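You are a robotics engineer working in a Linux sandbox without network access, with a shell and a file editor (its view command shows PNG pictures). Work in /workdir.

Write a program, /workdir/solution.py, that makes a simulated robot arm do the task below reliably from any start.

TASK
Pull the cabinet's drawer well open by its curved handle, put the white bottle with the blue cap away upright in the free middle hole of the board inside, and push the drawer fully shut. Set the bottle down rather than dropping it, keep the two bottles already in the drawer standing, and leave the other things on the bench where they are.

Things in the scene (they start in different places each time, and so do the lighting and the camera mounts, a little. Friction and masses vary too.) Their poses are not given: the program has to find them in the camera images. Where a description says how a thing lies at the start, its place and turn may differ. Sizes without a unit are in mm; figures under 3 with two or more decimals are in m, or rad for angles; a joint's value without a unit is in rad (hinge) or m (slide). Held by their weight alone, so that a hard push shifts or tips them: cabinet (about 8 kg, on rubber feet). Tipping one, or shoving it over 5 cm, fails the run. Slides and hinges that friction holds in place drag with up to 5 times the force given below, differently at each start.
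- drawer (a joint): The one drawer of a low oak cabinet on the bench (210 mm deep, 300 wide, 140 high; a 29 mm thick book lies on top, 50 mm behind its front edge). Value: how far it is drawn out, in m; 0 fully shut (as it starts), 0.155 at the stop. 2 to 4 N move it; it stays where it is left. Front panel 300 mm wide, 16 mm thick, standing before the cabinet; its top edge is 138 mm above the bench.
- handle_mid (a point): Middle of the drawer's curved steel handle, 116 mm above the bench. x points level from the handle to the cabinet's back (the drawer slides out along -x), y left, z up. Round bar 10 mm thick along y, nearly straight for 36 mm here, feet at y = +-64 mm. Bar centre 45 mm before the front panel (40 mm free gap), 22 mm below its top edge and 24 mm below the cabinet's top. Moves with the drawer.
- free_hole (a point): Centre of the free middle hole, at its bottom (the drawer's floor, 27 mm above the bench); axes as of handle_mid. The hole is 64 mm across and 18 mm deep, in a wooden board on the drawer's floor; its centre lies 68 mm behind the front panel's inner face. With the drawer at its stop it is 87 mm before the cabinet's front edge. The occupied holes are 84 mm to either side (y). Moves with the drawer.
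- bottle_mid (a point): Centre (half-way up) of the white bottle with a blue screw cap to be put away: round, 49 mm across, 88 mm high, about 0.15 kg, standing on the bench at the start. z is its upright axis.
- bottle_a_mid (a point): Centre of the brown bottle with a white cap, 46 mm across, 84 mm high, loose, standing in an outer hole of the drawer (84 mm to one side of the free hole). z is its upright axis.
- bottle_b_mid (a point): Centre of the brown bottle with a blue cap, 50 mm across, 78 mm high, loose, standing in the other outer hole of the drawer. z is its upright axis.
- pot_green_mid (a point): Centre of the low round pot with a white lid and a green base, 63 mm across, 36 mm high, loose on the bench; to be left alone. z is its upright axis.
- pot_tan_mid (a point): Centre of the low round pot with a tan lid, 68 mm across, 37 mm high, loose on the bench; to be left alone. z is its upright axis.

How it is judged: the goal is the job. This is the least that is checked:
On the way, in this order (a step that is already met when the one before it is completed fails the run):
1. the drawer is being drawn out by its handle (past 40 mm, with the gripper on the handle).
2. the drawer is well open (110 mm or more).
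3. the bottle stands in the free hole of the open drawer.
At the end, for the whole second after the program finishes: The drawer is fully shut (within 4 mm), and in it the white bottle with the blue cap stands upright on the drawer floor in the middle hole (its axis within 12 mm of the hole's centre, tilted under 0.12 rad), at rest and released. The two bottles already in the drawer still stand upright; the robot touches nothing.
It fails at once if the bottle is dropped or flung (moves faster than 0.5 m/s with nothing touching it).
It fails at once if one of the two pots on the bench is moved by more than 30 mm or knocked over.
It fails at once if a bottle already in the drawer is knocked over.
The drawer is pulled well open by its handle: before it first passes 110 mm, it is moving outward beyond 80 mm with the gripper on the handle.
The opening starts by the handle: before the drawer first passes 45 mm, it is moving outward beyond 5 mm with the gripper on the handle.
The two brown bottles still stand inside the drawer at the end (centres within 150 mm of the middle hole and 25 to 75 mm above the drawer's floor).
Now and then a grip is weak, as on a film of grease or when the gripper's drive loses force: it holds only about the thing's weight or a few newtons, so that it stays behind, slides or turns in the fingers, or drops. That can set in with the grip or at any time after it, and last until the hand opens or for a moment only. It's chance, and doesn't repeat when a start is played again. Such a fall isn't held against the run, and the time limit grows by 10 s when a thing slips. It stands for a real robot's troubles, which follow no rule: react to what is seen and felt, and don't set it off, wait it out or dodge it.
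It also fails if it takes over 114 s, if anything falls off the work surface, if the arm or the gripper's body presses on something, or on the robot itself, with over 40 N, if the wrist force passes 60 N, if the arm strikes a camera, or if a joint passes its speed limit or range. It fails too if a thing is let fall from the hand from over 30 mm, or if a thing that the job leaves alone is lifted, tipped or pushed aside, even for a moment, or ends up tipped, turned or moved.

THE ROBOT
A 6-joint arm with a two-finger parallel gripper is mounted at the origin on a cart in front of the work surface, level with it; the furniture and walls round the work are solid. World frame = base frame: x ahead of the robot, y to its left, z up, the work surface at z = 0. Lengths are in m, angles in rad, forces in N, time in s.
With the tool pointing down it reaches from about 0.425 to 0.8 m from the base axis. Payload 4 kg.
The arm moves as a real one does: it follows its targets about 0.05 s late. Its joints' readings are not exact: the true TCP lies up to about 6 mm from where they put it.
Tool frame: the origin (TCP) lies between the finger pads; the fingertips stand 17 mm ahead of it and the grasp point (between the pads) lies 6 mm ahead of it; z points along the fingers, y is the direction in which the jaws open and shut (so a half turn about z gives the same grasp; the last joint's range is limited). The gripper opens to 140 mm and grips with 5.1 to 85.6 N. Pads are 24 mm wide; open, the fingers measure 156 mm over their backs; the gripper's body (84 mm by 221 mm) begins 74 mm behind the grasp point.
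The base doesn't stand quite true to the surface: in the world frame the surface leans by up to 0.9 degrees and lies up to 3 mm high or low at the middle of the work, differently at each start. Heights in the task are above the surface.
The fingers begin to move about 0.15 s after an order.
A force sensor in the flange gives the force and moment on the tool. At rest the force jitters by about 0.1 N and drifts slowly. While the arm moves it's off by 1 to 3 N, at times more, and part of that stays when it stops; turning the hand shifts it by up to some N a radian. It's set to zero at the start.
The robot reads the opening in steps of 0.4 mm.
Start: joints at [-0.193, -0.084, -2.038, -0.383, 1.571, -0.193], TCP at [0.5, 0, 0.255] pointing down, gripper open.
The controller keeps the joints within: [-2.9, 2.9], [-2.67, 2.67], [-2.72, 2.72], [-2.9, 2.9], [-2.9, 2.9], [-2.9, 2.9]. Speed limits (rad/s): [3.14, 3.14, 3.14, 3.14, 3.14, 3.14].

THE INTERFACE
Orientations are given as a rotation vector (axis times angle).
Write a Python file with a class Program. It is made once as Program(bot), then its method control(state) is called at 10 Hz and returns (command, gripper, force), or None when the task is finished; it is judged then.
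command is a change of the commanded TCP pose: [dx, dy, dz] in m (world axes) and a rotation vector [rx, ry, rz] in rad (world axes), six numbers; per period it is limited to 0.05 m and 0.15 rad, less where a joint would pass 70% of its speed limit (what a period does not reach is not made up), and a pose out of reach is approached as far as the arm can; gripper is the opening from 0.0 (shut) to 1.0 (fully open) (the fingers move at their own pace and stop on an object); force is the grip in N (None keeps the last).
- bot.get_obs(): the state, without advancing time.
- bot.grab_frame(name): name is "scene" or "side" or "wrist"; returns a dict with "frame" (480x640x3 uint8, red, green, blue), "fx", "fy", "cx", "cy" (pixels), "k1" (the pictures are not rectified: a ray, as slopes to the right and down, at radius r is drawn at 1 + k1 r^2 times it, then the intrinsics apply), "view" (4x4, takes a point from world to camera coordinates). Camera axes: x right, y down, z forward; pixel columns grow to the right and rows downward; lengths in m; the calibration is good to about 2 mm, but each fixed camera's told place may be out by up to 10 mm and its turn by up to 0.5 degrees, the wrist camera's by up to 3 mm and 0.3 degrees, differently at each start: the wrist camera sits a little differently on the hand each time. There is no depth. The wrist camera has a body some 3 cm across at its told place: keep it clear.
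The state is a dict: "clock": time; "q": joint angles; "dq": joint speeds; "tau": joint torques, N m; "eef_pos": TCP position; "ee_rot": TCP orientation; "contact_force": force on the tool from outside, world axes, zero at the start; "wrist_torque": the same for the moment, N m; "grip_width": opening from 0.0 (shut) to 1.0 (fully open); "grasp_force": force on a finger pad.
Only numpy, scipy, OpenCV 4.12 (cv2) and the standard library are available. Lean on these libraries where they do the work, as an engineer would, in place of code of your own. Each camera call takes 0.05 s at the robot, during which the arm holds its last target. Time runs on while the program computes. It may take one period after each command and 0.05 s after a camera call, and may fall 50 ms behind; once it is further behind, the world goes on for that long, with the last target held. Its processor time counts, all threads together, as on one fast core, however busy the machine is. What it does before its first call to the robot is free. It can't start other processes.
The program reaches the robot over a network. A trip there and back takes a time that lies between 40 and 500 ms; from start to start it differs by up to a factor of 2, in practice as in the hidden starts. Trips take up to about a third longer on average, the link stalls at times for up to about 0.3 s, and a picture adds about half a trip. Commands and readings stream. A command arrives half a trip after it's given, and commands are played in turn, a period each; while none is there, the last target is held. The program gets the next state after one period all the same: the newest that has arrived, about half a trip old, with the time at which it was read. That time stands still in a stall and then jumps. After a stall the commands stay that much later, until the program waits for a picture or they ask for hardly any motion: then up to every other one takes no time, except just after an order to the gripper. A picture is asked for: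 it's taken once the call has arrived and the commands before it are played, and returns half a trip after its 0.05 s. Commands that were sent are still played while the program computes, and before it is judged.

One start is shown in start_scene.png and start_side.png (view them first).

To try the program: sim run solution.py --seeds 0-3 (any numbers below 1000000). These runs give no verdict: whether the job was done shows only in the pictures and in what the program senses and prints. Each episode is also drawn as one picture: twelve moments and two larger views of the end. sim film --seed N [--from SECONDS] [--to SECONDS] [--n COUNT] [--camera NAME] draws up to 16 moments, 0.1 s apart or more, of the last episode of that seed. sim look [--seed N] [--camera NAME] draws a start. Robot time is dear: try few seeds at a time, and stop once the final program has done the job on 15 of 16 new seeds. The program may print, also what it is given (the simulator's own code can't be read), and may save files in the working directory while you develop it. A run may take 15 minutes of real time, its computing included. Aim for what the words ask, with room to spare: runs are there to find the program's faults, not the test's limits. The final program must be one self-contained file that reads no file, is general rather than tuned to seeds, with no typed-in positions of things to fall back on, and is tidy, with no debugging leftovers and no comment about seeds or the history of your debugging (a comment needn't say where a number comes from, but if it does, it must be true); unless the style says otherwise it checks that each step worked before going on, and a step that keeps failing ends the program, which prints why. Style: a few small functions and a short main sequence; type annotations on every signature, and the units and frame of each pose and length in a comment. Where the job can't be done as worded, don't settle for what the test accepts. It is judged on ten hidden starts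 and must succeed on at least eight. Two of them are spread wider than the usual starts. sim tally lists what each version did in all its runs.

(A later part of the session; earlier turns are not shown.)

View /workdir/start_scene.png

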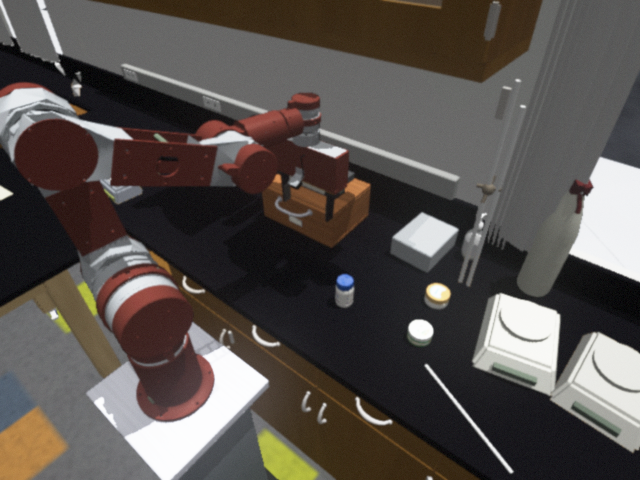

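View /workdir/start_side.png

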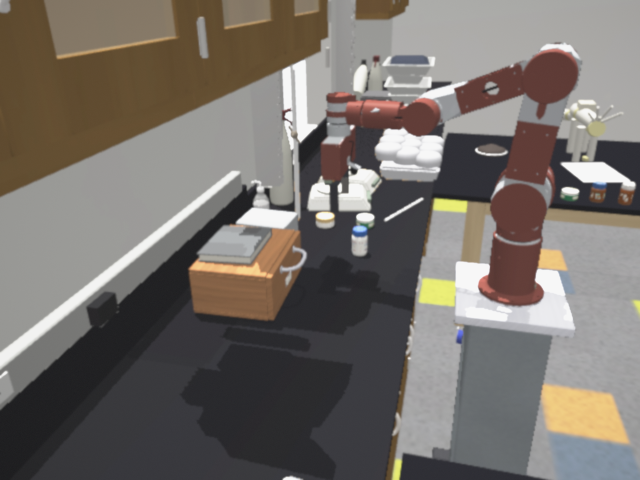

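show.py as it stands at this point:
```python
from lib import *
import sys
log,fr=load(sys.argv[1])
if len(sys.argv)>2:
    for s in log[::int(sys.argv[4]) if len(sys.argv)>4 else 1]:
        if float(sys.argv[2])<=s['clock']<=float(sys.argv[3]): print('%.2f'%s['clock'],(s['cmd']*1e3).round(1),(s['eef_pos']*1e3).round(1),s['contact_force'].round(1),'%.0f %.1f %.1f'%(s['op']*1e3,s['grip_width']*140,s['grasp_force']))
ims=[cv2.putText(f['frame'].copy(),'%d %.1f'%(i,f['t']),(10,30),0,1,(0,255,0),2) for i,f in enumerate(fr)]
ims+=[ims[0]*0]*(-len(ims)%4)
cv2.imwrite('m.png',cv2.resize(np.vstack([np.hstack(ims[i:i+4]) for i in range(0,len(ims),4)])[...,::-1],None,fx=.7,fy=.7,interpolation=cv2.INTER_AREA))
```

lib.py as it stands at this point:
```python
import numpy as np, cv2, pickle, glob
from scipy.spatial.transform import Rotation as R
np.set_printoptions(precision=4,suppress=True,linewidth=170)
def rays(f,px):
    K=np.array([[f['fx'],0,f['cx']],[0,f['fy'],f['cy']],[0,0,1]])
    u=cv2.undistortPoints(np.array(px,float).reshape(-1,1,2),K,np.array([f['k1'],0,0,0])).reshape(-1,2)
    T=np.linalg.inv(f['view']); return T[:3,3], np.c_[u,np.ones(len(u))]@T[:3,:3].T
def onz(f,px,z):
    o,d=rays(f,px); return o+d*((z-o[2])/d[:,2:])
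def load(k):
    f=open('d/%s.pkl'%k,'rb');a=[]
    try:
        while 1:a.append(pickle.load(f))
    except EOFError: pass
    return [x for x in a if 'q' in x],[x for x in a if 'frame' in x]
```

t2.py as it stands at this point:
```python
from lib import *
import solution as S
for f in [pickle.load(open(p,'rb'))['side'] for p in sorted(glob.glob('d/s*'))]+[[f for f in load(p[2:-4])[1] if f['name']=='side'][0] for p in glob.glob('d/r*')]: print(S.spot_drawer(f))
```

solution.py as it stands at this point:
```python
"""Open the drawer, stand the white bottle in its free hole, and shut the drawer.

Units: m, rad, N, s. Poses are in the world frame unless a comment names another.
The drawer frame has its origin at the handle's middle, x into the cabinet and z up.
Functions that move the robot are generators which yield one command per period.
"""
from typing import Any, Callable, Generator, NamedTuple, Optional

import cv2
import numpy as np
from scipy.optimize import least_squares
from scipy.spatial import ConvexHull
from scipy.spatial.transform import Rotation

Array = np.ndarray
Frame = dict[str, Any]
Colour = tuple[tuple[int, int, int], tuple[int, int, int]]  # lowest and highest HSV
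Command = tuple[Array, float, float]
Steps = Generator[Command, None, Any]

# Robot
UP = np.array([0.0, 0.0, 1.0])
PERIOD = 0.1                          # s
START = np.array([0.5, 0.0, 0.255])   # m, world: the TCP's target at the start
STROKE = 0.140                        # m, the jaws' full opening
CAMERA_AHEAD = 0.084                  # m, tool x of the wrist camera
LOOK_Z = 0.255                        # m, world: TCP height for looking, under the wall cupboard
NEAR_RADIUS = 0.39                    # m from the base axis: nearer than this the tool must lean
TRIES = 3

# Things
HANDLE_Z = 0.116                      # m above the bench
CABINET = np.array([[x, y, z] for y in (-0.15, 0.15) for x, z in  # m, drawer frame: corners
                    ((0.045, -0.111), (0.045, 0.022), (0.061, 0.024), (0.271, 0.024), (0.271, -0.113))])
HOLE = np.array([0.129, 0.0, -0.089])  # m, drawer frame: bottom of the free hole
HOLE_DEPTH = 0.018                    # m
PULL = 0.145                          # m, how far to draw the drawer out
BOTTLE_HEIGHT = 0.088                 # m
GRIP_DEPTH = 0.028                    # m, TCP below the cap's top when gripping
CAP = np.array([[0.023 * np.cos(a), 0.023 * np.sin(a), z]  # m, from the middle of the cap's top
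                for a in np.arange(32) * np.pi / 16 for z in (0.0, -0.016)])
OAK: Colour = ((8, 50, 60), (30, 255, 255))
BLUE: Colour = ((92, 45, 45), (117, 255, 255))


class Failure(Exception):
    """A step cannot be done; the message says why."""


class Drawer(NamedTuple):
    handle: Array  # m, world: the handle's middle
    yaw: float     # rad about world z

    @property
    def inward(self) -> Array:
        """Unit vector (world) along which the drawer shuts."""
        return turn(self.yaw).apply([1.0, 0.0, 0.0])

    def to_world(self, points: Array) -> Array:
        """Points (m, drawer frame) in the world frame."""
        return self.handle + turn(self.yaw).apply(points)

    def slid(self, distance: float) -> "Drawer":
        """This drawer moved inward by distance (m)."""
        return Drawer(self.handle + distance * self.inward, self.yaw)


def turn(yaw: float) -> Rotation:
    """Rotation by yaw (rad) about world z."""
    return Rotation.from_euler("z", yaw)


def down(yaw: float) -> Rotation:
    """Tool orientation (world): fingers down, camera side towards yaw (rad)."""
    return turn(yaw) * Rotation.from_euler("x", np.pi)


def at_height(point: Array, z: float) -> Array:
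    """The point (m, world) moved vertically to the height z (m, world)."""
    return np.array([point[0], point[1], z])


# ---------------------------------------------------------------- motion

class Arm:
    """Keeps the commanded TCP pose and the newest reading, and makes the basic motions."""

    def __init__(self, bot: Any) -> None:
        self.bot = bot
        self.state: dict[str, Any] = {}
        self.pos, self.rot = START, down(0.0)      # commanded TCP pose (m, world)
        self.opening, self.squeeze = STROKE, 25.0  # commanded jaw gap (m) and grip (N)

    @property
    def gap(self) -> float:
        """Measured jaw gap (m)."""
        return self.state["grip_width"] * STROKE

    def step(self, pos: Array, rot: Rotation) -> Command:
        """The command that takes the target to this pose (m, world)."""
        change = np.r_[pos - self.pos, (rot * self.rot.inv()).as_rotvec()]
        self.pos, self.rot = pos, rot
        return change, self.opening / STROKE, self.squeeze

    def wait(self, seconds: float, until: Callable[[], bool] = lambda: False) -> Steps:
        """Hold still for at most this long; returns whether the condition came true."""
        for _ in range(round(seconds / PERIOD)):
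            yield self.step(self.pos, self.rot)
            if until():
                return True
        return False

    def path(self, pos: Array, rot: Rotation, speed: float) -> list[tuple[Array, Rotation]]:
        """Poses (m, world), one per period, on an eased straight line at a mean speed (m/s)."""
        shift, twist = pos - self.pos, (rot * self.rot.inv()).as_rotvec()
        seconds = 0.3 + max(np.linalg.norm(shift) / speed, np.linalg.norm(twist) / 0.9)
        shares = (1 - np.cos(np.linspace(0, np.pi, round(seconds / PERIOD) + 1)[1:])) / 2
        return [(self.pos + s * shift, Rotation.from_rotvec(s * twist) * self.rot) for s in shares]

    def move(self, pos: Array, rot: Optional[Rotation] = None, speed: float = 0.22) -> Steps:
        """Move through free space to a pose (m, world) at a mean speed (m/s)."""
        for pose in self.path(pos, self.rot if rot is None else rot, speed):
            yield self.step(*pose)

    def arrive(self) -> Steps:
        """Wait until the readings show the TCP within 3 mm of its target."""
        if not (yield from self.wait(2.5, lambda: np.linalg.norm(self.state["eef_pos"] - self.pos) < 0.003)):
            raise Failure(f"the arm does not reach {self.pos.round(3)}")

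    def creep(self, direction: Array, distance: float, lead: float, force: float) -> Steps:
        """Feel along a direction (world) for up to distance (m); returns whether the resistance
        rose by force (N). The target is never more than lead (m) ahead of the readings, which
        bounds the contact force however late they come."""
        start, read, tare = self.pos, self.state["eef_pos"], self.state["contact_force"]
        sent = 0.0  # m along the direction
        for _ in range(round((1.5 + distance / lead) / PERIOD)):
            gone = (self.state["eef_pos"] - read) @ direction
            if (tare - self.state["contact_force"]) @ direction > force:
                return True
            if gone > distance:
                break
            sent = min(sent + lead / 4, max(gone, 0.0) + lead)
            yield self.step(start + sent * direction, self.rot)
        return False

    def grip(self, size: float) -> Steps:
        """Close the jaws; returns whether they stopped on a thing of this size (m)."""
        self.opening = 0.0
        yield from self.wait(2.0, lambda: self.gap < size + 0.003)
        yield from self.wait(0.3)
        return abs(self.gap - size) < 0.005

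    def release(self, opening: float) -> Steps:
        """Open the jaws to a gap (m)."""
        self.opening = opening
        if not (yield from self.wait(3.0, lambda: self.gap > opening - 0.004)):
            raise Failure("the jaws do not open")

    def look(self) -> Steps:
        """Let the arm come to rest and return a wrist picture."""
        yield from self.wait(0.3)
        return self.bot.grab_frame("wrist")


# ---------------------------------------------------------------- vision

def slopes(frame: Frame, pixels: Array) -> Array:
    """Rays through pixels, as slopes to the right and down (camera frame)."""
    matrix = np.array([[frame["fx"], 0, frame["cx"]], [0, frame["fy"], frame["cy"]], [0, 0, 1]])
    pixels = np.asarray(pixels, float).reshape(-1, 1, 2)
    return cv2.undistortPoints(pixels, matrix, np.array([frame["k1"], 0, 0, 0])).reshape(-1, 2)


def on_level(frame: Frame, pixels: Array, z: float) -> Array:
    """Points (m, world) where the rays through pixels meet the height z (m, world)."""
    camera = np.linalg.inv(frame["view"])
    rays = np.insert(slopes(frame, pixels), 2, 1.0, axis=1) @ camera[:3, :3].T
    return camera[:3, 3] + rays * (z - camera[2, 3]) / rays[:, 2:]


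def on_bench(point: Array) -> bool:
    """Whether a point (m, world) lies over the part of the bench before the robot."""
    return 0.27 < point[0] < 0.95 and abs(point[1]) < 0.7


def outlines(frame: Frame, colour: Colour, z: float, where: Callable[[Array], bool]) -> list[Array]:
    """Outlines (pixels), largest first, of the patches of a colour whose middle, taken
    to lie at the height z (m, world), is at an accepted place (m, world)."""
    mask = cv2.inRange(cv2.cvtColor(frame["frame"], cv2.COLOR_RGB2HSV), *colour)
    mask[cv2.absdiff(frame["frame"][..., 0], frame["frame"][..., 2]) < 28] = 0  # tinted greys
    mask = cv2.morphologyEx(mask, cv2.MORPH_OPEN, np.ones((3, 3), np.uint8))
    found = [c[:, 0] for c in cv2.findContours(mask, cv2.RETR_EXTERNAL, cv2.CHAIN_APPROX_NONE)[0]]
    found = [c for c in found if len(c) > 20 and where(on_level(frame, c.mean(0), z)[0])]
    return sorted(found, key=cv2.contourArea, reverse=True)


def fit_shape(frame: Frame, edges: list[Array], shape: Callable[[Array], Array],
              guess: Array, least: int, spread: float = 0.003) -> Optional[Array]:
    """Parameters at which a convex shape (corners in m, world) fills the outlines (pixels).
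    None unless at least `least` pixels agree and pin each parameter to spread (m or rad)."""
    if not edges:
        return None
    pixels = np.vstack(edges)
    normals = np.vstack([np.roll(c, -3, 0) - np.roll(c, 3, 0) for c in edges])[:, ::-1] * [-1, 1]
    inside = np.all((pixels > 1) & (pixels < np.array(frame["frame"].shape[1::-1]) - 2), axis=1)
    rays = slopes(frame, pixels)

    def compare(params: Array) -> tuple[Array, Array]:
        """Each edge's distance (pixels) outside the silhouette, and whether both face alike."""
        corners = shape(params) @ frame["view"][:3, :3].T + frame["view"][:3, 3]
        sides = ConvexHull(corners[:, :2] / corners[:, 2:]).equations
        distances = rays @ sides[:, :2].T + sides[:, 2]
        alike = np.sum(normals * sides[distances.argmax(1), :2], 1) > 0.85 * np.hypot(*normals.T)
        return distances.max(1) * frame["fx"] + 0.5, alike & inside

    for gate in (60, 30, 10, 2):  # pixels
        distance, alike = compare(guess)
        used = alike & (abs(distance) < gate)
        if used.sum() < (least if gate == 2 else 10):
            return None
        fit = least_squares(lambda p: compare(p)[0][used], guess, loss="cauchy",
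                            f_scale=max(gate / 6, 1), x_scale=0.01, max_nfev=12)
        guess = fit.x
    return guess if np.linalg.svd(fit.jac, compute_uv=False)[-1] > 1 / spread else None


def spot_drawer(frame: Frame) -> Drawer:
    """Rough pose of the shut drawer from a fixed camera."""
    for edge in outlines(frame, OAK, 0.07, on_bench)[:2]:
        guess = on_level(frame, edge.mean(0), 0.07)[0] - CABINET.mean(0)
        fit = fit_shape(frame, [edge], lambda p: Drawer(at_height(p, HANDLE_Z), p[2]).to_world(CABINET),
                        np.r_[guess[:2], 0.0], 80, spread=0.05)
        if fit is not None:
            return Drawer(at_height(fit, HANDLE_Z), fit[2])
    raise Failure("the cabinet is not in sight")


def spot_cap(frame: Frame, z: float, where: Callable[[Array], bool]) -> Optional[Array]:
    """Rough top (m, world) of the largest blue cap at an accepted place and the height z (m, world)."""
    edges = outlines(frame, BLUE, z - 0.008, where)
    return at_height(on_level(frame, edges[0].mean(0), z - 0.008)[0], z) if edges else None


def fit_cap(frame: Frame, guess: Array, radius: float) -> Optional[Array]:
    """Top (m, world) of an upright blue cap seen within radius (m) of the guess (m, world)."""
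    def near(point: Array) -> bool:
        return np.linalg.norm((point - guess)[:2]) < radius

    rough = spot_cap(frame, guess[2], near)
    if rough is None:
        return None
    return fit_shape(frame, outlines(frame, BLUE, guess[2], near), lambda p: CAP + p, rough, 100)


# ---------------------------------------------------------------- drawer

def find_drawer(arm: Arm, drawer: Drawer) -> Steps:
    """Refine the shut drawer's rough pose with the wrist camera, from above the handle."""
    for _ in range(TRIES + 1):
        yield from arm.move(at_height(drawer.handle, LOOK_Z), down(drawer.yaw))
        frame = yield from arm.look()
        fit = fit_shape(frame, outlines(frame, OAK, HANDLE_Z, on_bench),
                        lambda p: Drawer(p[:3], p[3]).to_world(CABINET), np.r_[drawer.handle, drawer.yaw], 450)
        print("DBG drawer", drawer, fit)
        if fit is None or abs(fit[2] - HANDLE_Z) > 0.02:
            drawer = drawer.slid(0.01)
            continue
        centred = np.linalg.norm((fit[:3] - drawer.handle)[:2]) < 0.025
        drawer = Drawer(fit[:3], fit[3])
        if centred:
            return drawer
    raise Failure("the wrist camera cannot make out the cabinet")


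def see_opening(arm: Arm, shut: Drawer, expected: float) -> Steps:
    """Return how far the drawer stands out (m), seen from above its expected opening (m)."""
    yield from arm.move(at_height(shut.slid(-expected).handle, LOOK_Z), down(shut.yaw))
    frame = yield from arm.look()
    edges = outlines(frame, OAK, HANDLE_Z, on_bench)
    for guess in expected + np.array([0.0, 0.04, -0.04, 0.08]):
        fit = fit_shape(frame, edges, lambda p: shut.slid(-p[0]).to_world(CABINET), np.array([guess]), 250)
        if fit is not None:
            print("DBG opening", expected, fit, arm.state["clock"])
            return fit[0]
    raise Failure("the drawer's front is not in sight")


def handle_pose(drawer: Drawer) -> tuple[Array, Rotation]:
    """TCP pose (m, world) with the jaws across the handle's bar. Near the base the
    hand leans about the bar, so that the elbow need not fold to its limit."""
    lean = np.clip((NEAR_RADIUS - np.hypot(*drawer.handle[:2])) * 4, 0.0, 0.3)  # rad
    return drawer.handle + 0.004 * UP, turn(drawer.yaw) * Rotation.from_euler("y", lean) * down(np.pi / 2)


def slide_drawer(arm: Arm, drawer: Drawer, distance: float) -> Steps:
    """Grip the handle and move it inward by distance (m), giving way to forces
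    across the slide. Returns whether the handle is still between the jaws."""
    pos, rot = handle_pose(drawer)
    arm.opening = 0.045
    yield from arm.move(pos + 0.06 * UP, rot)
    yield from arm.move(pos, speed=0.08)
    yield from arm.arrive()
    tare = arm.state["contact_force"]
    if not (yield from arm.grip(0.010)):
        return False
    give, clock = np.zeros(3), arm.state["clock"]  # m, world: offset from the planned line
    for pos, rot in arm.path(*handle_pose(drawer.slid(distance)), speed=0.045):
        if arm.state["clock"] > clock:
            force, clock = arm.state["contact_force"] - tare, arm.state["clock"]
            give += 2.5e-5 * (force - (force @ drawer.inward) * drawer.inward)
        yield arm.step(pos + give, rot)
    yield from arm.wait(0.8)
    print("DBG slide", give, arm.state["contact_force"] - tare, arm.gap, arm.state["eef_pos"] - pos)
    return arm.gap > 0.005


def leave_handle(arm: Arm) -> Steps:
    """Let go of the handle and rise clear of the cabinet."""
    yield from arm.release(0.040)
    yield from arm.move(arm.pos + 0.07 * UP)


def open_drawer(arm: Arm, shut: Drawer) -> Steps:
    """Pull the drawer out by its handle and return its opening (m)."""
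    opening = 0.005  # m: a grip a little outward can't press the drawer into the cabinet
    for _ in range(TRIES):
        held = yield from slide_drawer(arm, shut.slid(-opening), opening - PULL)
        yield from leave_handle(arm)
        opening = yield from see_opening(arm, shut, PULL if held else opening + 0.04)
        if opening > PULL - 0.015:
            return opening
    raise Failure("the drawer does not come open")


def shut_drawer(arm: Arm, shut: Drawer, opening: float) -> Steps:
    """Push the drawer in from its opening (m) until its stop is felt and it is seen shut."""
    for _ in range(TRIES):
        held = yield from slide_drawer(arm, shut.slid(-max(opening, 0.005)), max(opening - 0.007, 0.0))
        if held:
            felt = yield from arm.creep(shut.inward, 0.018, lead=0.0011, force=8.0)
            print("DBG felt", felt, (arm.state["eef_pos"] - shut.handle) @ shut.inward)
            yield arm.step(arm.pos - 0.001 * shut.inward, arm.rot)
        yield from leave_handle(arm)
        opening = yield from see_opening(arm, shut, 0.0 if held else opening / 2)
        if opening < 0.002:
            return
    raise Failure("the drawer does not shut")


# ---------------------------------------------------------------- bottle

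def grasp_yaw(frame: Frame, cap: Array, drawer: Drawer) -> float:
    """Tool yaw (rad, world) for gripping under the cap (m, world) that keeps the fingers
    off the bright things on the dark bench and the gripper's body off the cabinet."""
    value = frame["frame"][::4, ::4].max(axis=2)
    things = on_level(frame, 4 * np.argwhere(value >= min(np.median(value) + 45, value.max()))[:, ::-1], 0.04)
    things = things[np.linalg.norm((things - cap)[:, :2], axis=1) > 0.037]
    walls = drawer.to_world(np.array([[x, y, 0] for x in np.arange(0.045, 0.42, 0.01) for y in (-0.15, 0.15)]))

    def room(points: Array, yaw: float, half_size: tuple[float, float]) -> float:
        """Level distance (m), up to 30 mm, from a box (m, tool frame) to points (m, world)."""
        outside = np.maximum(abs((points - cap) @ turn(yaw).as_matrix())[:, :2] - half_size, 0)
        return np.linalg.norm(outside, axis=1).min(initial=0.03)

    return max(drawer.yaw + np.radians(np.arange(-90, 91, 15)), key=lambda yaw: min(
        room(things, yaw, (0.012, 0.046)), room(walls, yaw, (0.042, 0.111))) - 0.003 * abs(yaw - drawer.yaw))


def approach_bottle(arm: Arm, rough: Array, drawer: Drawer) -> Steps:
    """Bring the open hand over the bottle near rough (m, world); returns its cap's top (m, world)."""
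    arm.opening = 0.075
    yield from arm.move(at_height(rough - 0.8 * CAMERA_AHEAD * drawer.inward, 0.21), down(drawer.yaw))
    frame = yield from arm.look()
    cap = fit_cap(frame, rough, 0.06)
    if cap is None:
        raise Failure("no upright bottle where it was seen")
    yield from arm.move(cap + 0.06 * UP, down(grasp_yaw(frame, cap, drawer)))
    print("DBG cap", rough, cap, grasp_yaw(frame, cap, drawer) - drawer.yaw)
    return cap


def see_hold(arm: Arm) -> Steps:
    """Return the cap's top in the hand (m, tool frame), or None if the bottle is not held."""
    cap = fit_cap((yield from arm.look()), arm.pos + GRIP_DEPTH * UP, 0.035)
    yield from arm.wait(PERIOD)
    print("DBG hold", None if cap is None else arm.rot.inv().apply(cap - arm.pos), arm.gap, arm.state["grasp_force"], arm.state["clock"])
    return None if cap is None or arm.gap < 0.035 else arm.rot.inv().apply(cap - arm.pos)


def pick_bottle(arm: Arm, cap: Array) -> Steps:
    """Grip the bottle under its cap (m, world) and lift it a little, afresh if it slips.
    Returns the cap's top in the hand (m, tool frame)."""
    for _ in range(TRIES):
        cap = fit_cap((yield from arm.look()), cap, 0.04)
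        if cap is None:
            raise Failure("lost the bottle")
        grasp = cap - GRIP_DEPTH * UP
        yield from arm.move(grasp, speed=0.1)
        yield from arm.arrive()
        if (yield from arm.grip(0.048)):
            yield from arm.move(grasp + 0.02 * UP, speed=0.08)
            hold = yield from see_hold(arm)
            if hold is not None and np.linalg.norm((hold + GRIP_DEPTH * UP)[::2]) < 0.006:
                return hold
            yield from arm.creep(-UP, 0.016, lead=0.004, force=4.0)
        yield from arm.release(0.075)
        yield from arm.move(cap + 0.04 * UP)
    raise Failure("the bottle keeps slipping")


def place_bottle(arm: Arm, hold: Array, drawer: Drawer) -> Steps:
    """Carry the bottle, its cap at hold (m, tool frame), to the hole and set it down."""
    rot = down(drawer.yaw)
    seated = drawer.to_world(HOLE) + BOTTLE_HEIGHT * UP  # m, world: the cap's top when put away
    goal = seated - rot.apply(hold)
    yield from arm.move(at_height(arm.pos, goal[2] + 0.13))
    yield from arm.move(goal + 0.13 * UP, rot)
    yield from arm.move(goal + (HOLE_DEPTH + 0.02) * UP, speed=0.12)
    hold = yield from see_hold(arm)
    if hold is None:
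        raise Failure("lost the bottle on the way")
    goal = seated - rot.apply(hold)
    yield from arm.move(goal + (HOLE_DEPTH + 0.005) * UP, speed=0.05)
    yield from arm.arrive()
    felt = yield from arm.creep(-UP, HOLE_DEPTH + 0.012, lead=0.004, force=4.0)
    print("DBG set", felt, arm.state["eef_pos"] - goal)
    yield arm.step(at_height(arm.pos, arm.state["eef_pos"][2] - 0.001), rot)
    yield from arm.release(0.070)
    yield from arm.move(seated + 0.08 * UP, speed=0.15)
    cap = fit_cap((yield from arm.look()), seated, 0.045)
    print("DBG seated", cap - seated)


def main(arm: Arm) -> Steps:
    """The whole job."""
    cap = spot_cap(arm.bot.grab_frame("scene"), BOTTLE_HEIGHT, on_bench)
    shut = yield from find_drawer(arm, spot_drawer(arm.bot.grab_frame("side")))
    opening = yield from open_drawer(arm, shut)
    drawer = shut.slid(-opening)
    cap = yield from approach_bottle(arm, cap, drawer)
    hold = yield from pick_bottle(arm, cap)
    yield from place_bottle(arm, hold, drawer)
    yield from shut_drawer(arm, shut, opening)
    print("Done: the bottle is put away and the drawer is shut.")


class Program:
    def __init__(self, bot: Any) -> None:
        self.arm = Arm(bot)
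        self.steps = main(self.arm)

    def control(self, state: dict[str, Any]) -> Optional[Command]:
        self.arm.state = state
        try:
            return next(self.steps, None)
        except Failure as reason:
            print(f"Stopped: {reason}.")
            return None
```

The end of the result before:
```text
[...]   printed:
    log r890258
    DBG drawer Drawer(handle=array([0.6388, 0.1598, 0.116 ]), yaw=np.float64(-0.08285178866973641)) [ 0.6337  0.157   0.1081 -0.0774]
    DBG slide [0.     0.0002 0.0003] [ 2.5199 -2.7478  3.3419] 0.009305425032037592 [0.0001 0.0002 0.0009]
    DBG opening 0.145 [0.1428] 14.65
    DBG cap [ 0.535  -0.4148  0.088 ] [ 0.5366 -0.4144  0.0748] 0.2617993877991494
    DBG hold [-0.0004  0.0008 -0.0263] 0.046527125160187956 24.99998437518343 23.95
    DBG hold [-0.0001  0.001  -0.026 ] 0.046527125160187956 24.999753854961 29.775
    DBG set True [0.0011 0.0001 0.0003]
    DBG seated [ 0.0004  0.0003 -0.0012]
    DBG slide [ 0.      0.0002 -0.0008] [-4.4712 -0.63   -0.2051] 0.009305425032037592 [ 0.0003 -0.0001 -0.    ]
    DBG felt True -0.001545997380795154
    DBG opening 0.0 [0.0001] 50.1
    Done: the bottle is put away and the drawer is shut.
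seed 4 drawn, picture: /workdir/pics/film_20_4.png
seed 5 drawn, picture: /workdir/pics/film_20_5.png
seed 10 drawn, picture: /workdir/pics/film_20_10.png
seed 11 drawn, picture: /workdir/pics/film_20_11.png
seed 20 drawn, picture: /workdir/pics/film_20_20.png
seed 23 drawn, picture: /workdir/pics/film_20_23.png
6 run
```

```bash
cd /workdir; python3 show.py r368726
```

View /workdir/m.png

View /workdir/pics/film_20_11.png

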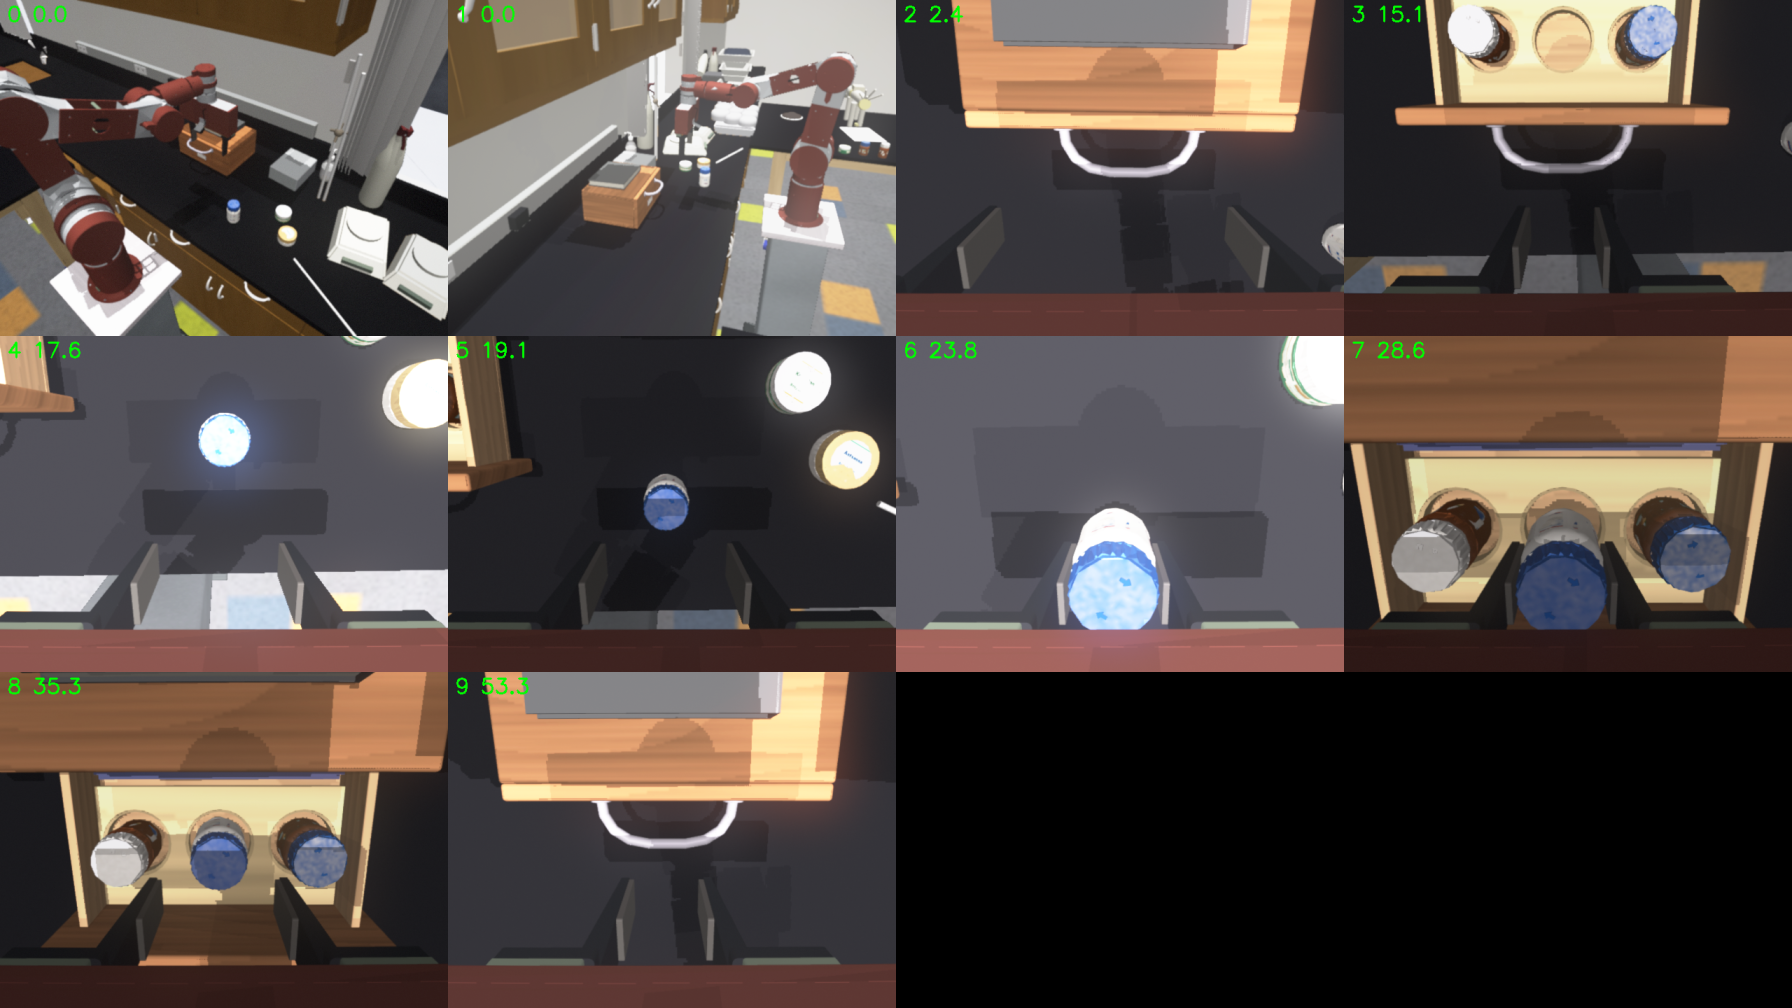

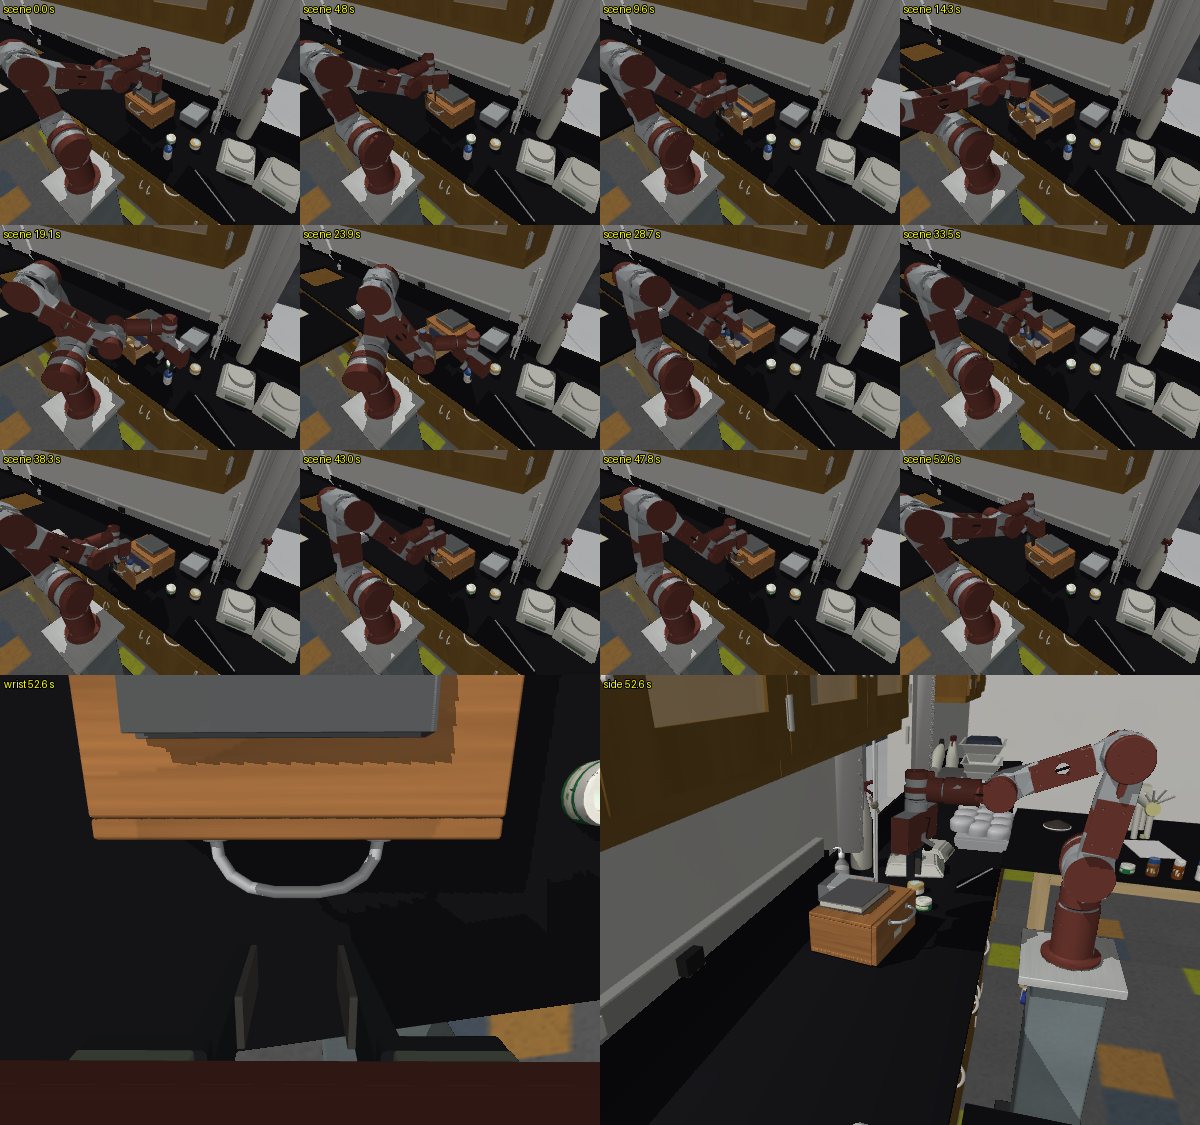

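```bash
cd /workdir; python3 - <<'E'
s=open('solution.py').read()
a=s.index("def outlines(");b=s.index("    found = [c[:, 0]")
s=s[:a]+'''def colour_mask(image: Array, colour: Colour) -> Array:
    """Where the image has the colour, leaving out the soft glow round overexposed things."""
    mask = cv2.inRange(cv2.cvtColor(image, cv2.COLOR_RGB2HSV), *colour)
    mask[cv2.absdiff(image[..., 0], image[..., 2]) < 24] = 0  # tinted greys
    contrast = cv2.morphologyEx(cv2.blur(image, (3, 3)), cv2.MORPH_GRADIENT, SQUARE)
    smooth = cv2.morphologyEx(cv2.inRange(contrast, (0, 0, 0), (16, 16, 16)), cv2.MORPH_OPEN, SQUARE)
    regions = cv2.connectedComponents(smooth, connectivity=4)[1]
    sizes = np.bincount(regions.ravel())
    foreign = np.bincount(regions[mask > 0], minlength=len(sizes)) < 0.5 * sizes
    foreign[0] = False
    mask[cv2.dilate(foreign[regions].astype(np.uint8), SQUARE) > 0] = 0
    return cv2.morphologyEx(mask, cv2.MORPH_OPEN, SQUARE)


def outlines(frame: Frame, colour: Colour, z: float, where: Callable[[Array], bool]) -> list[Array]:
    """Outlines (pixels), largest first, of the patches of a colour whose middle, taken
    to lie at the height z (m, world), is at an accepted place (m, world)."""
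    mask = colour_mask(frame["frame"], colour)
'''+s[b:]
s=s.replace("BLUE: Colour = ((92, 45, 45), (117, 255, 255))","BLUE: Colour = ((88, 25, 45), (117, 255, 255))\nSQUARE = np.ones((3, 3), np.uint8)")
open('solution.py','w').write(s)
E
cat > t3.py <<'E'
from lib import *
import solution as S,time,sys
rows=[]
for p in sys.argv[1:] or [p[2:-4] for p in sorted(glob.glob('d/r*'))]:
    log,fr=load(p)
    if len(fr)!=10: continue
    row=[];print(p)
    for i in range(4,9):
        f=fr[i];c=[s for s in log if s['clock']<f['t']][-1]['cmd']
        g={4:np.r_[c[:2]+[.067,0],.085],5:np.r_[c[:2],.085],8:c-[0,0,.08]}.get(i,c+[0,0,.028])
        t=time.time();x=S.fit_cap(f,g,.04);print(' ',i,x,S.spot_cap(f,g[2],lambda q:np.linalg.norm((q-g)[:2])<.04),'%.3f'%(time.time()-t))
        im=f['frame'].copy()
        for e in S.outlines(f,S.BLUE,.08,lambda p:True): im[e[:,1],e[:,0]]=(255,0,0)
        v=f['view']@np.r_[g,1];u,v=int(v[0]/v[2]*452+317),min(int(v[1]/v[2]*452+250),380)
        row.append(im[v-100:v+100,u-130:u+130])
    rows.append(np.hstack(row))
cv2.imwrite('m.png',np.vstack(rows)[...,::-1])
E
python3 t3.py; python3 -c "
from lib import *
print(load('r368726')[1][4]['frame'][148,255:330:3].tolist())"
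```

View /workdir/m.png

```text
r077022
  4 [ 0.5424 -0.4323  0.081 ] [ 0.5425 -0.4321  0.085 ] 0.026
  5 [ 0.5444 -0.433   0.0797] [ 0.5455 -0.434   0.085 ] 0.024
  6 [ 0.5462 -0.4317  0.0994] [ 0.5458 -0.4312  0.0992] 0.024
  7 [0.5318 0.1676 0.1447] [0.5317 0.1678 0.1454] 0.026
  8 [0.531  0.1676 0.106 ] [0.5311 0.1677 0.1074] 0.022
r147493
  4 [ 0.462  -0.4721  0.087 ] [ 0.4616 -0.4719  0.085 ] 0.020
  5 [ 0.4637 -0.4726  0.0844] [ 0.4635 -0.4727  0.085 ] 0.020
  6 [ 0.4648 -0.4707  0.1045] [ 0.4641 -0.4702  0.1034] 0.022
  7 [0.493  0.142  0.1442] [0.4927 0.1422 0.1436] 0.023
  8 [0.492  0.1425 0.1071] [0.4915 0.1424 0.1066] 0.023
r368726
  4 [ 0.4329 -0.1631  0.0921] [ 0.4111 -0.1612  0.085 ] 0.024
  5 [ 0.4339 -0.1642  0.0878] [ 0.433  -0.1638  0.085 ] 0.019
  6 [ 0.4343 -0.1638  0.1033] [ 0.4364 -0.1637  0.1069] 0.024
  7 [0.5433 0.1465 0.134 ] [0.5519 0.1464 0.1481] 0.033
  8 [0.5512 0.1467 0.1053] [0.5515 0.1469 0.1063] 0.019
r436019
  4 [ 0.3805 -0.2583  0.091 ] [ 0.3797 -0.2581  0.085 ] 0.019
  5 [ 0.3816 -0.2585  0.0925] [ 0.39   -0.2568  0.085 ] 0.023
  6 [ 0.3817 -0.2586  0.1104] [ 0.3847 -0.2574  0.1132] 0.026
  7 [0.5483 0.0864 0.1484] [0.5504 0.0866 0.153 ] 0.023
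  8 [0.5486 0.0862 0.1121] [0.548  0.086  0.1121] 0.019
r700103
  4 [ 0.4925 -0.3292  0.0907] [ 0.4919 -0.3289  0.085 ] 0.019
  5 [ 0.4935 -0.3304  0.0894] [ 0.4919 -0.3298  0.085 ] 0.019
  6 [ 0.4935 -0.3303  0.1075] [ 0.4937 -0.3306  0.1085] 0.022
  7 [0.512  0.1666 0.1458] [0.5126 0.1665 0.147 ] 0.022
  8 [0.5111 0.1676 0.1079] [0.5108 0.1676 0.1078] 0.019
r890258
  4 [ 0.5366 -0.4145  0.0758] [ 0.5371 -0.4145  0.085 ] 0.020
  5 [ 0.5373 -0.4141  0.0754] [ 0.5404 -0.4136  0.085 ] 0.020
  6 [ 0.537  -0.415   0.0933] [ 0.5382 -0.4148  0.0945] 0.028
  7 [0.6203 0.1579 0.1452] [0.6218 0.1577 0.1468] 0.028
  8 [0.6207 0.1583 0.1068] [0.6203 0.1583 0.1071] 0.021
[[77, 78, 92], [79, 80, 94], [79, 81, 96], [79, 81, 98], [80, 82, 100], [80, 83, 102], [81, 84, 104], [82, 86, 107], [82, 87, 109], [82, 88, 111], [145, 203, 254], [250, 255, 255], [246, 254, 255], [241, 254, 255], [252, 255, 255], [251, 255, 255], [241, 254, 255], [230, 254, 255], [247, 255, 255], [243, 254, 255], [237, 254, 255], [250, 255, 255], [253, 255, 255], [254, 255, 255], [254, 255, 255]]
```

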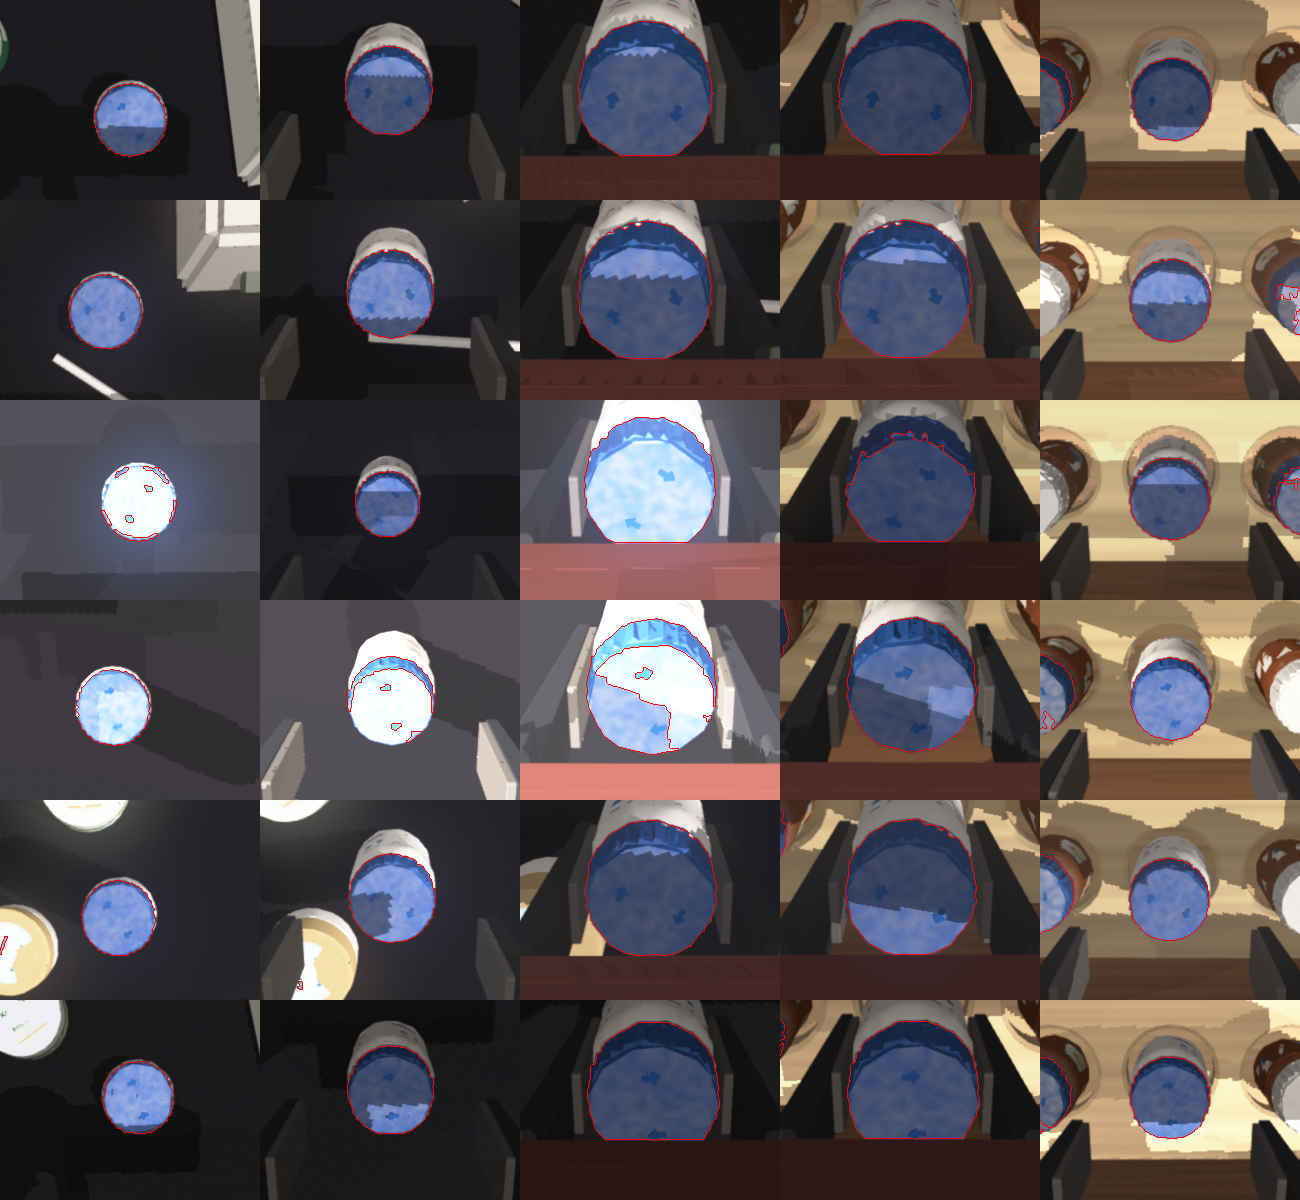

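```bash
cd /workdir; python3 - <<'E'
s=open('solution.py').read()
s=s.replace("(16, 16, 16)","(9, 9, 9)")
s=s.replace("    return cv2.morphologyEx(mask, cv2.MORPH_OPEN, SQUARE)\n",
"""    mask = cv2.morphologyEx(mask, cv2.MORPH_CLOSE, SQUARE)
    rims = cv2.findContours(mask, cv2.RETR_EXTERNAL, cv2.CHAIN_APPROX_SIMPLE)[0]
    cv2.drawContours(mask, rims, -1, 255, cv2.FILLED)  # an overexposed face keeps colour only at its rim
    return cv2.morphologyEx(mask, cv2.MORPH_OPEN, SQUARE)
""")
open('solution.py','w').write(s)
E
python3 t3.py; python3 t2.py | tail -8
```

View /workdir/m.png

```text
r077022
  4 [ 0.5424 -0.4323  0.0811] [ 0.5425 -0.4321  0.085 ] 0.031
  5 [ 0.5445 -0.433   0.0798] [ 0.5455 -0.434   0.085 ] 0.029
  6 [ 0.5461 -0.4317  0.0994] [ 0.5458 -0.4312  0.0992] 0.031
  7 [0.5318 0.1676 0.1446] [0.5317 0.1678 0.1454] 0.035
  8 [0.531  0.1676 0.106 ] [0.5311 0.1677 0.1074] 0.030
r147493
  4 [ 0.462  -0.4721  0.087 ] [ 0.4616 -0.4719  0.085 ] 0.028
  5 [ 0.4637 -0.4726  0.0844] [ 0.4635 -0.4727  0.085 ] 0.025
  6 [ 0.4648 -0.4707  0.1045] [ 0.4637 -0.4701  0.1034] 0.027
  7 [0.493  0.142  0.1442] [0.4922 0.1421 0.1436] 0.027
  8 [0.492  0.1425 0.107 ] [0.4915 0.1424 0.1066] 0.028
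r368726
  4 [ 0.4348 -0.1629  0.1035] [ 0.4338 -0.1631  0.085 ] 0.024
  5 [ 0.4339 -0.1642  0.088 ] [ 0.433  -0.1638  0.085 ] 0.022
  6 [ 0.4343 -0.1638  0.1033] [ 0.4364 -0.1637  0.1069] 0.033
  7 [0.551  0.1463 0.1426] [0.5541 0.1464 0.1481] 0.032
  8 [0.5513 0.1467 0.1054] [0.5515 0.1469 0.1063] 0.024
r436019
  4 [ 0.3805 -0.2583  0.0911] [ 0.3798 -0.2583  0.085 ] 0.024
  5 [ 0.3813 -0.2585  0.0911] [ 0.3789 -0.2587  0.085 ] 0.029
  6 [ 0.3816 -0.2585  0.1101] [ 0.3828 -0.2584  0.1132] 0.028
  7 [0.5483 0.0864 0.1484] [0.5504 0.0866 0.153 ] 0.030
  8 [0.5486 0.0862 0.1121] [0.548  0.086  0.1121] 0.023
r700103
  4 [ 0.4926 -0.3292  0.0912] [ 0.4919 -0.3289  0.085 ] 0.023
  5 [ 0.4935 -0.3304  0.0895] [ 0.4919 -0.3298  0.085 ] 0.024
  6 [ 0.4936 -0.3304  0.1077] [ 0.4936 -0.3303  0.1085] 0.032
  7 [0.512  0.1666 0.1459] [0.5123 0.1666 0.147 ] 0.026
  8 [0.5111 0.1676 0.1079] [0.5108 0.1676 0.1078] 0.022
r890258
  4 [ 0.5366 -0.4145  0.076 ] [ 0.5371 -0.4145  0.085 ] 0.022
  5 [ 0.5373 -0.4141  0.0755] [ 0.5404 -0.4136  0.085 ] 0.034
  6 [ 0.537  -0.415   0.0934] [ 0.5382 -0.4148  0.0945] 0.031
  7 [0.6203 0.1579 0.1452] [0.6218 0.1578 0.1468] 0.032
  8 [0.6207 0.1583 0.1069] [0.6203 0.1583 0.1071] 0.025
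Drawer(handle=array([0.5066, 0.1469, 0.116 ]), yaw=np.float64(0.15215213006439499))
Drawer(handle=array([0.5335, 0.0982, 0.116 ]), yaw=np.float64(0.0009443149888671557))
Drawer(handle=array([0.5066, 0.0945, 0.116 ]), yaw=np.float64(-0.16740300540770275))
Drawer(handle=array([0.6384, 0.1614, 0.116 ]), yaw=np.float64(-0.08785369473657662))
Drawer(handle=array([0.5483, 0.1932, 0.116 ]), yaw=np.float64(0.0041105040562278376))
Drawer(handle=array([0.5441, 0.1625, 0.116 ]), yaw=np.float64(-0.001994493181580893))
Drawer(handle=array([0.5335, 0.0982, 0.116 ]), yaw=np.float64(0.000927040154083212))
Drawer(handle=array([0.564 , 0.1611, 0.116 ]), yaw=np.float64(-0.003948795877998008))
```

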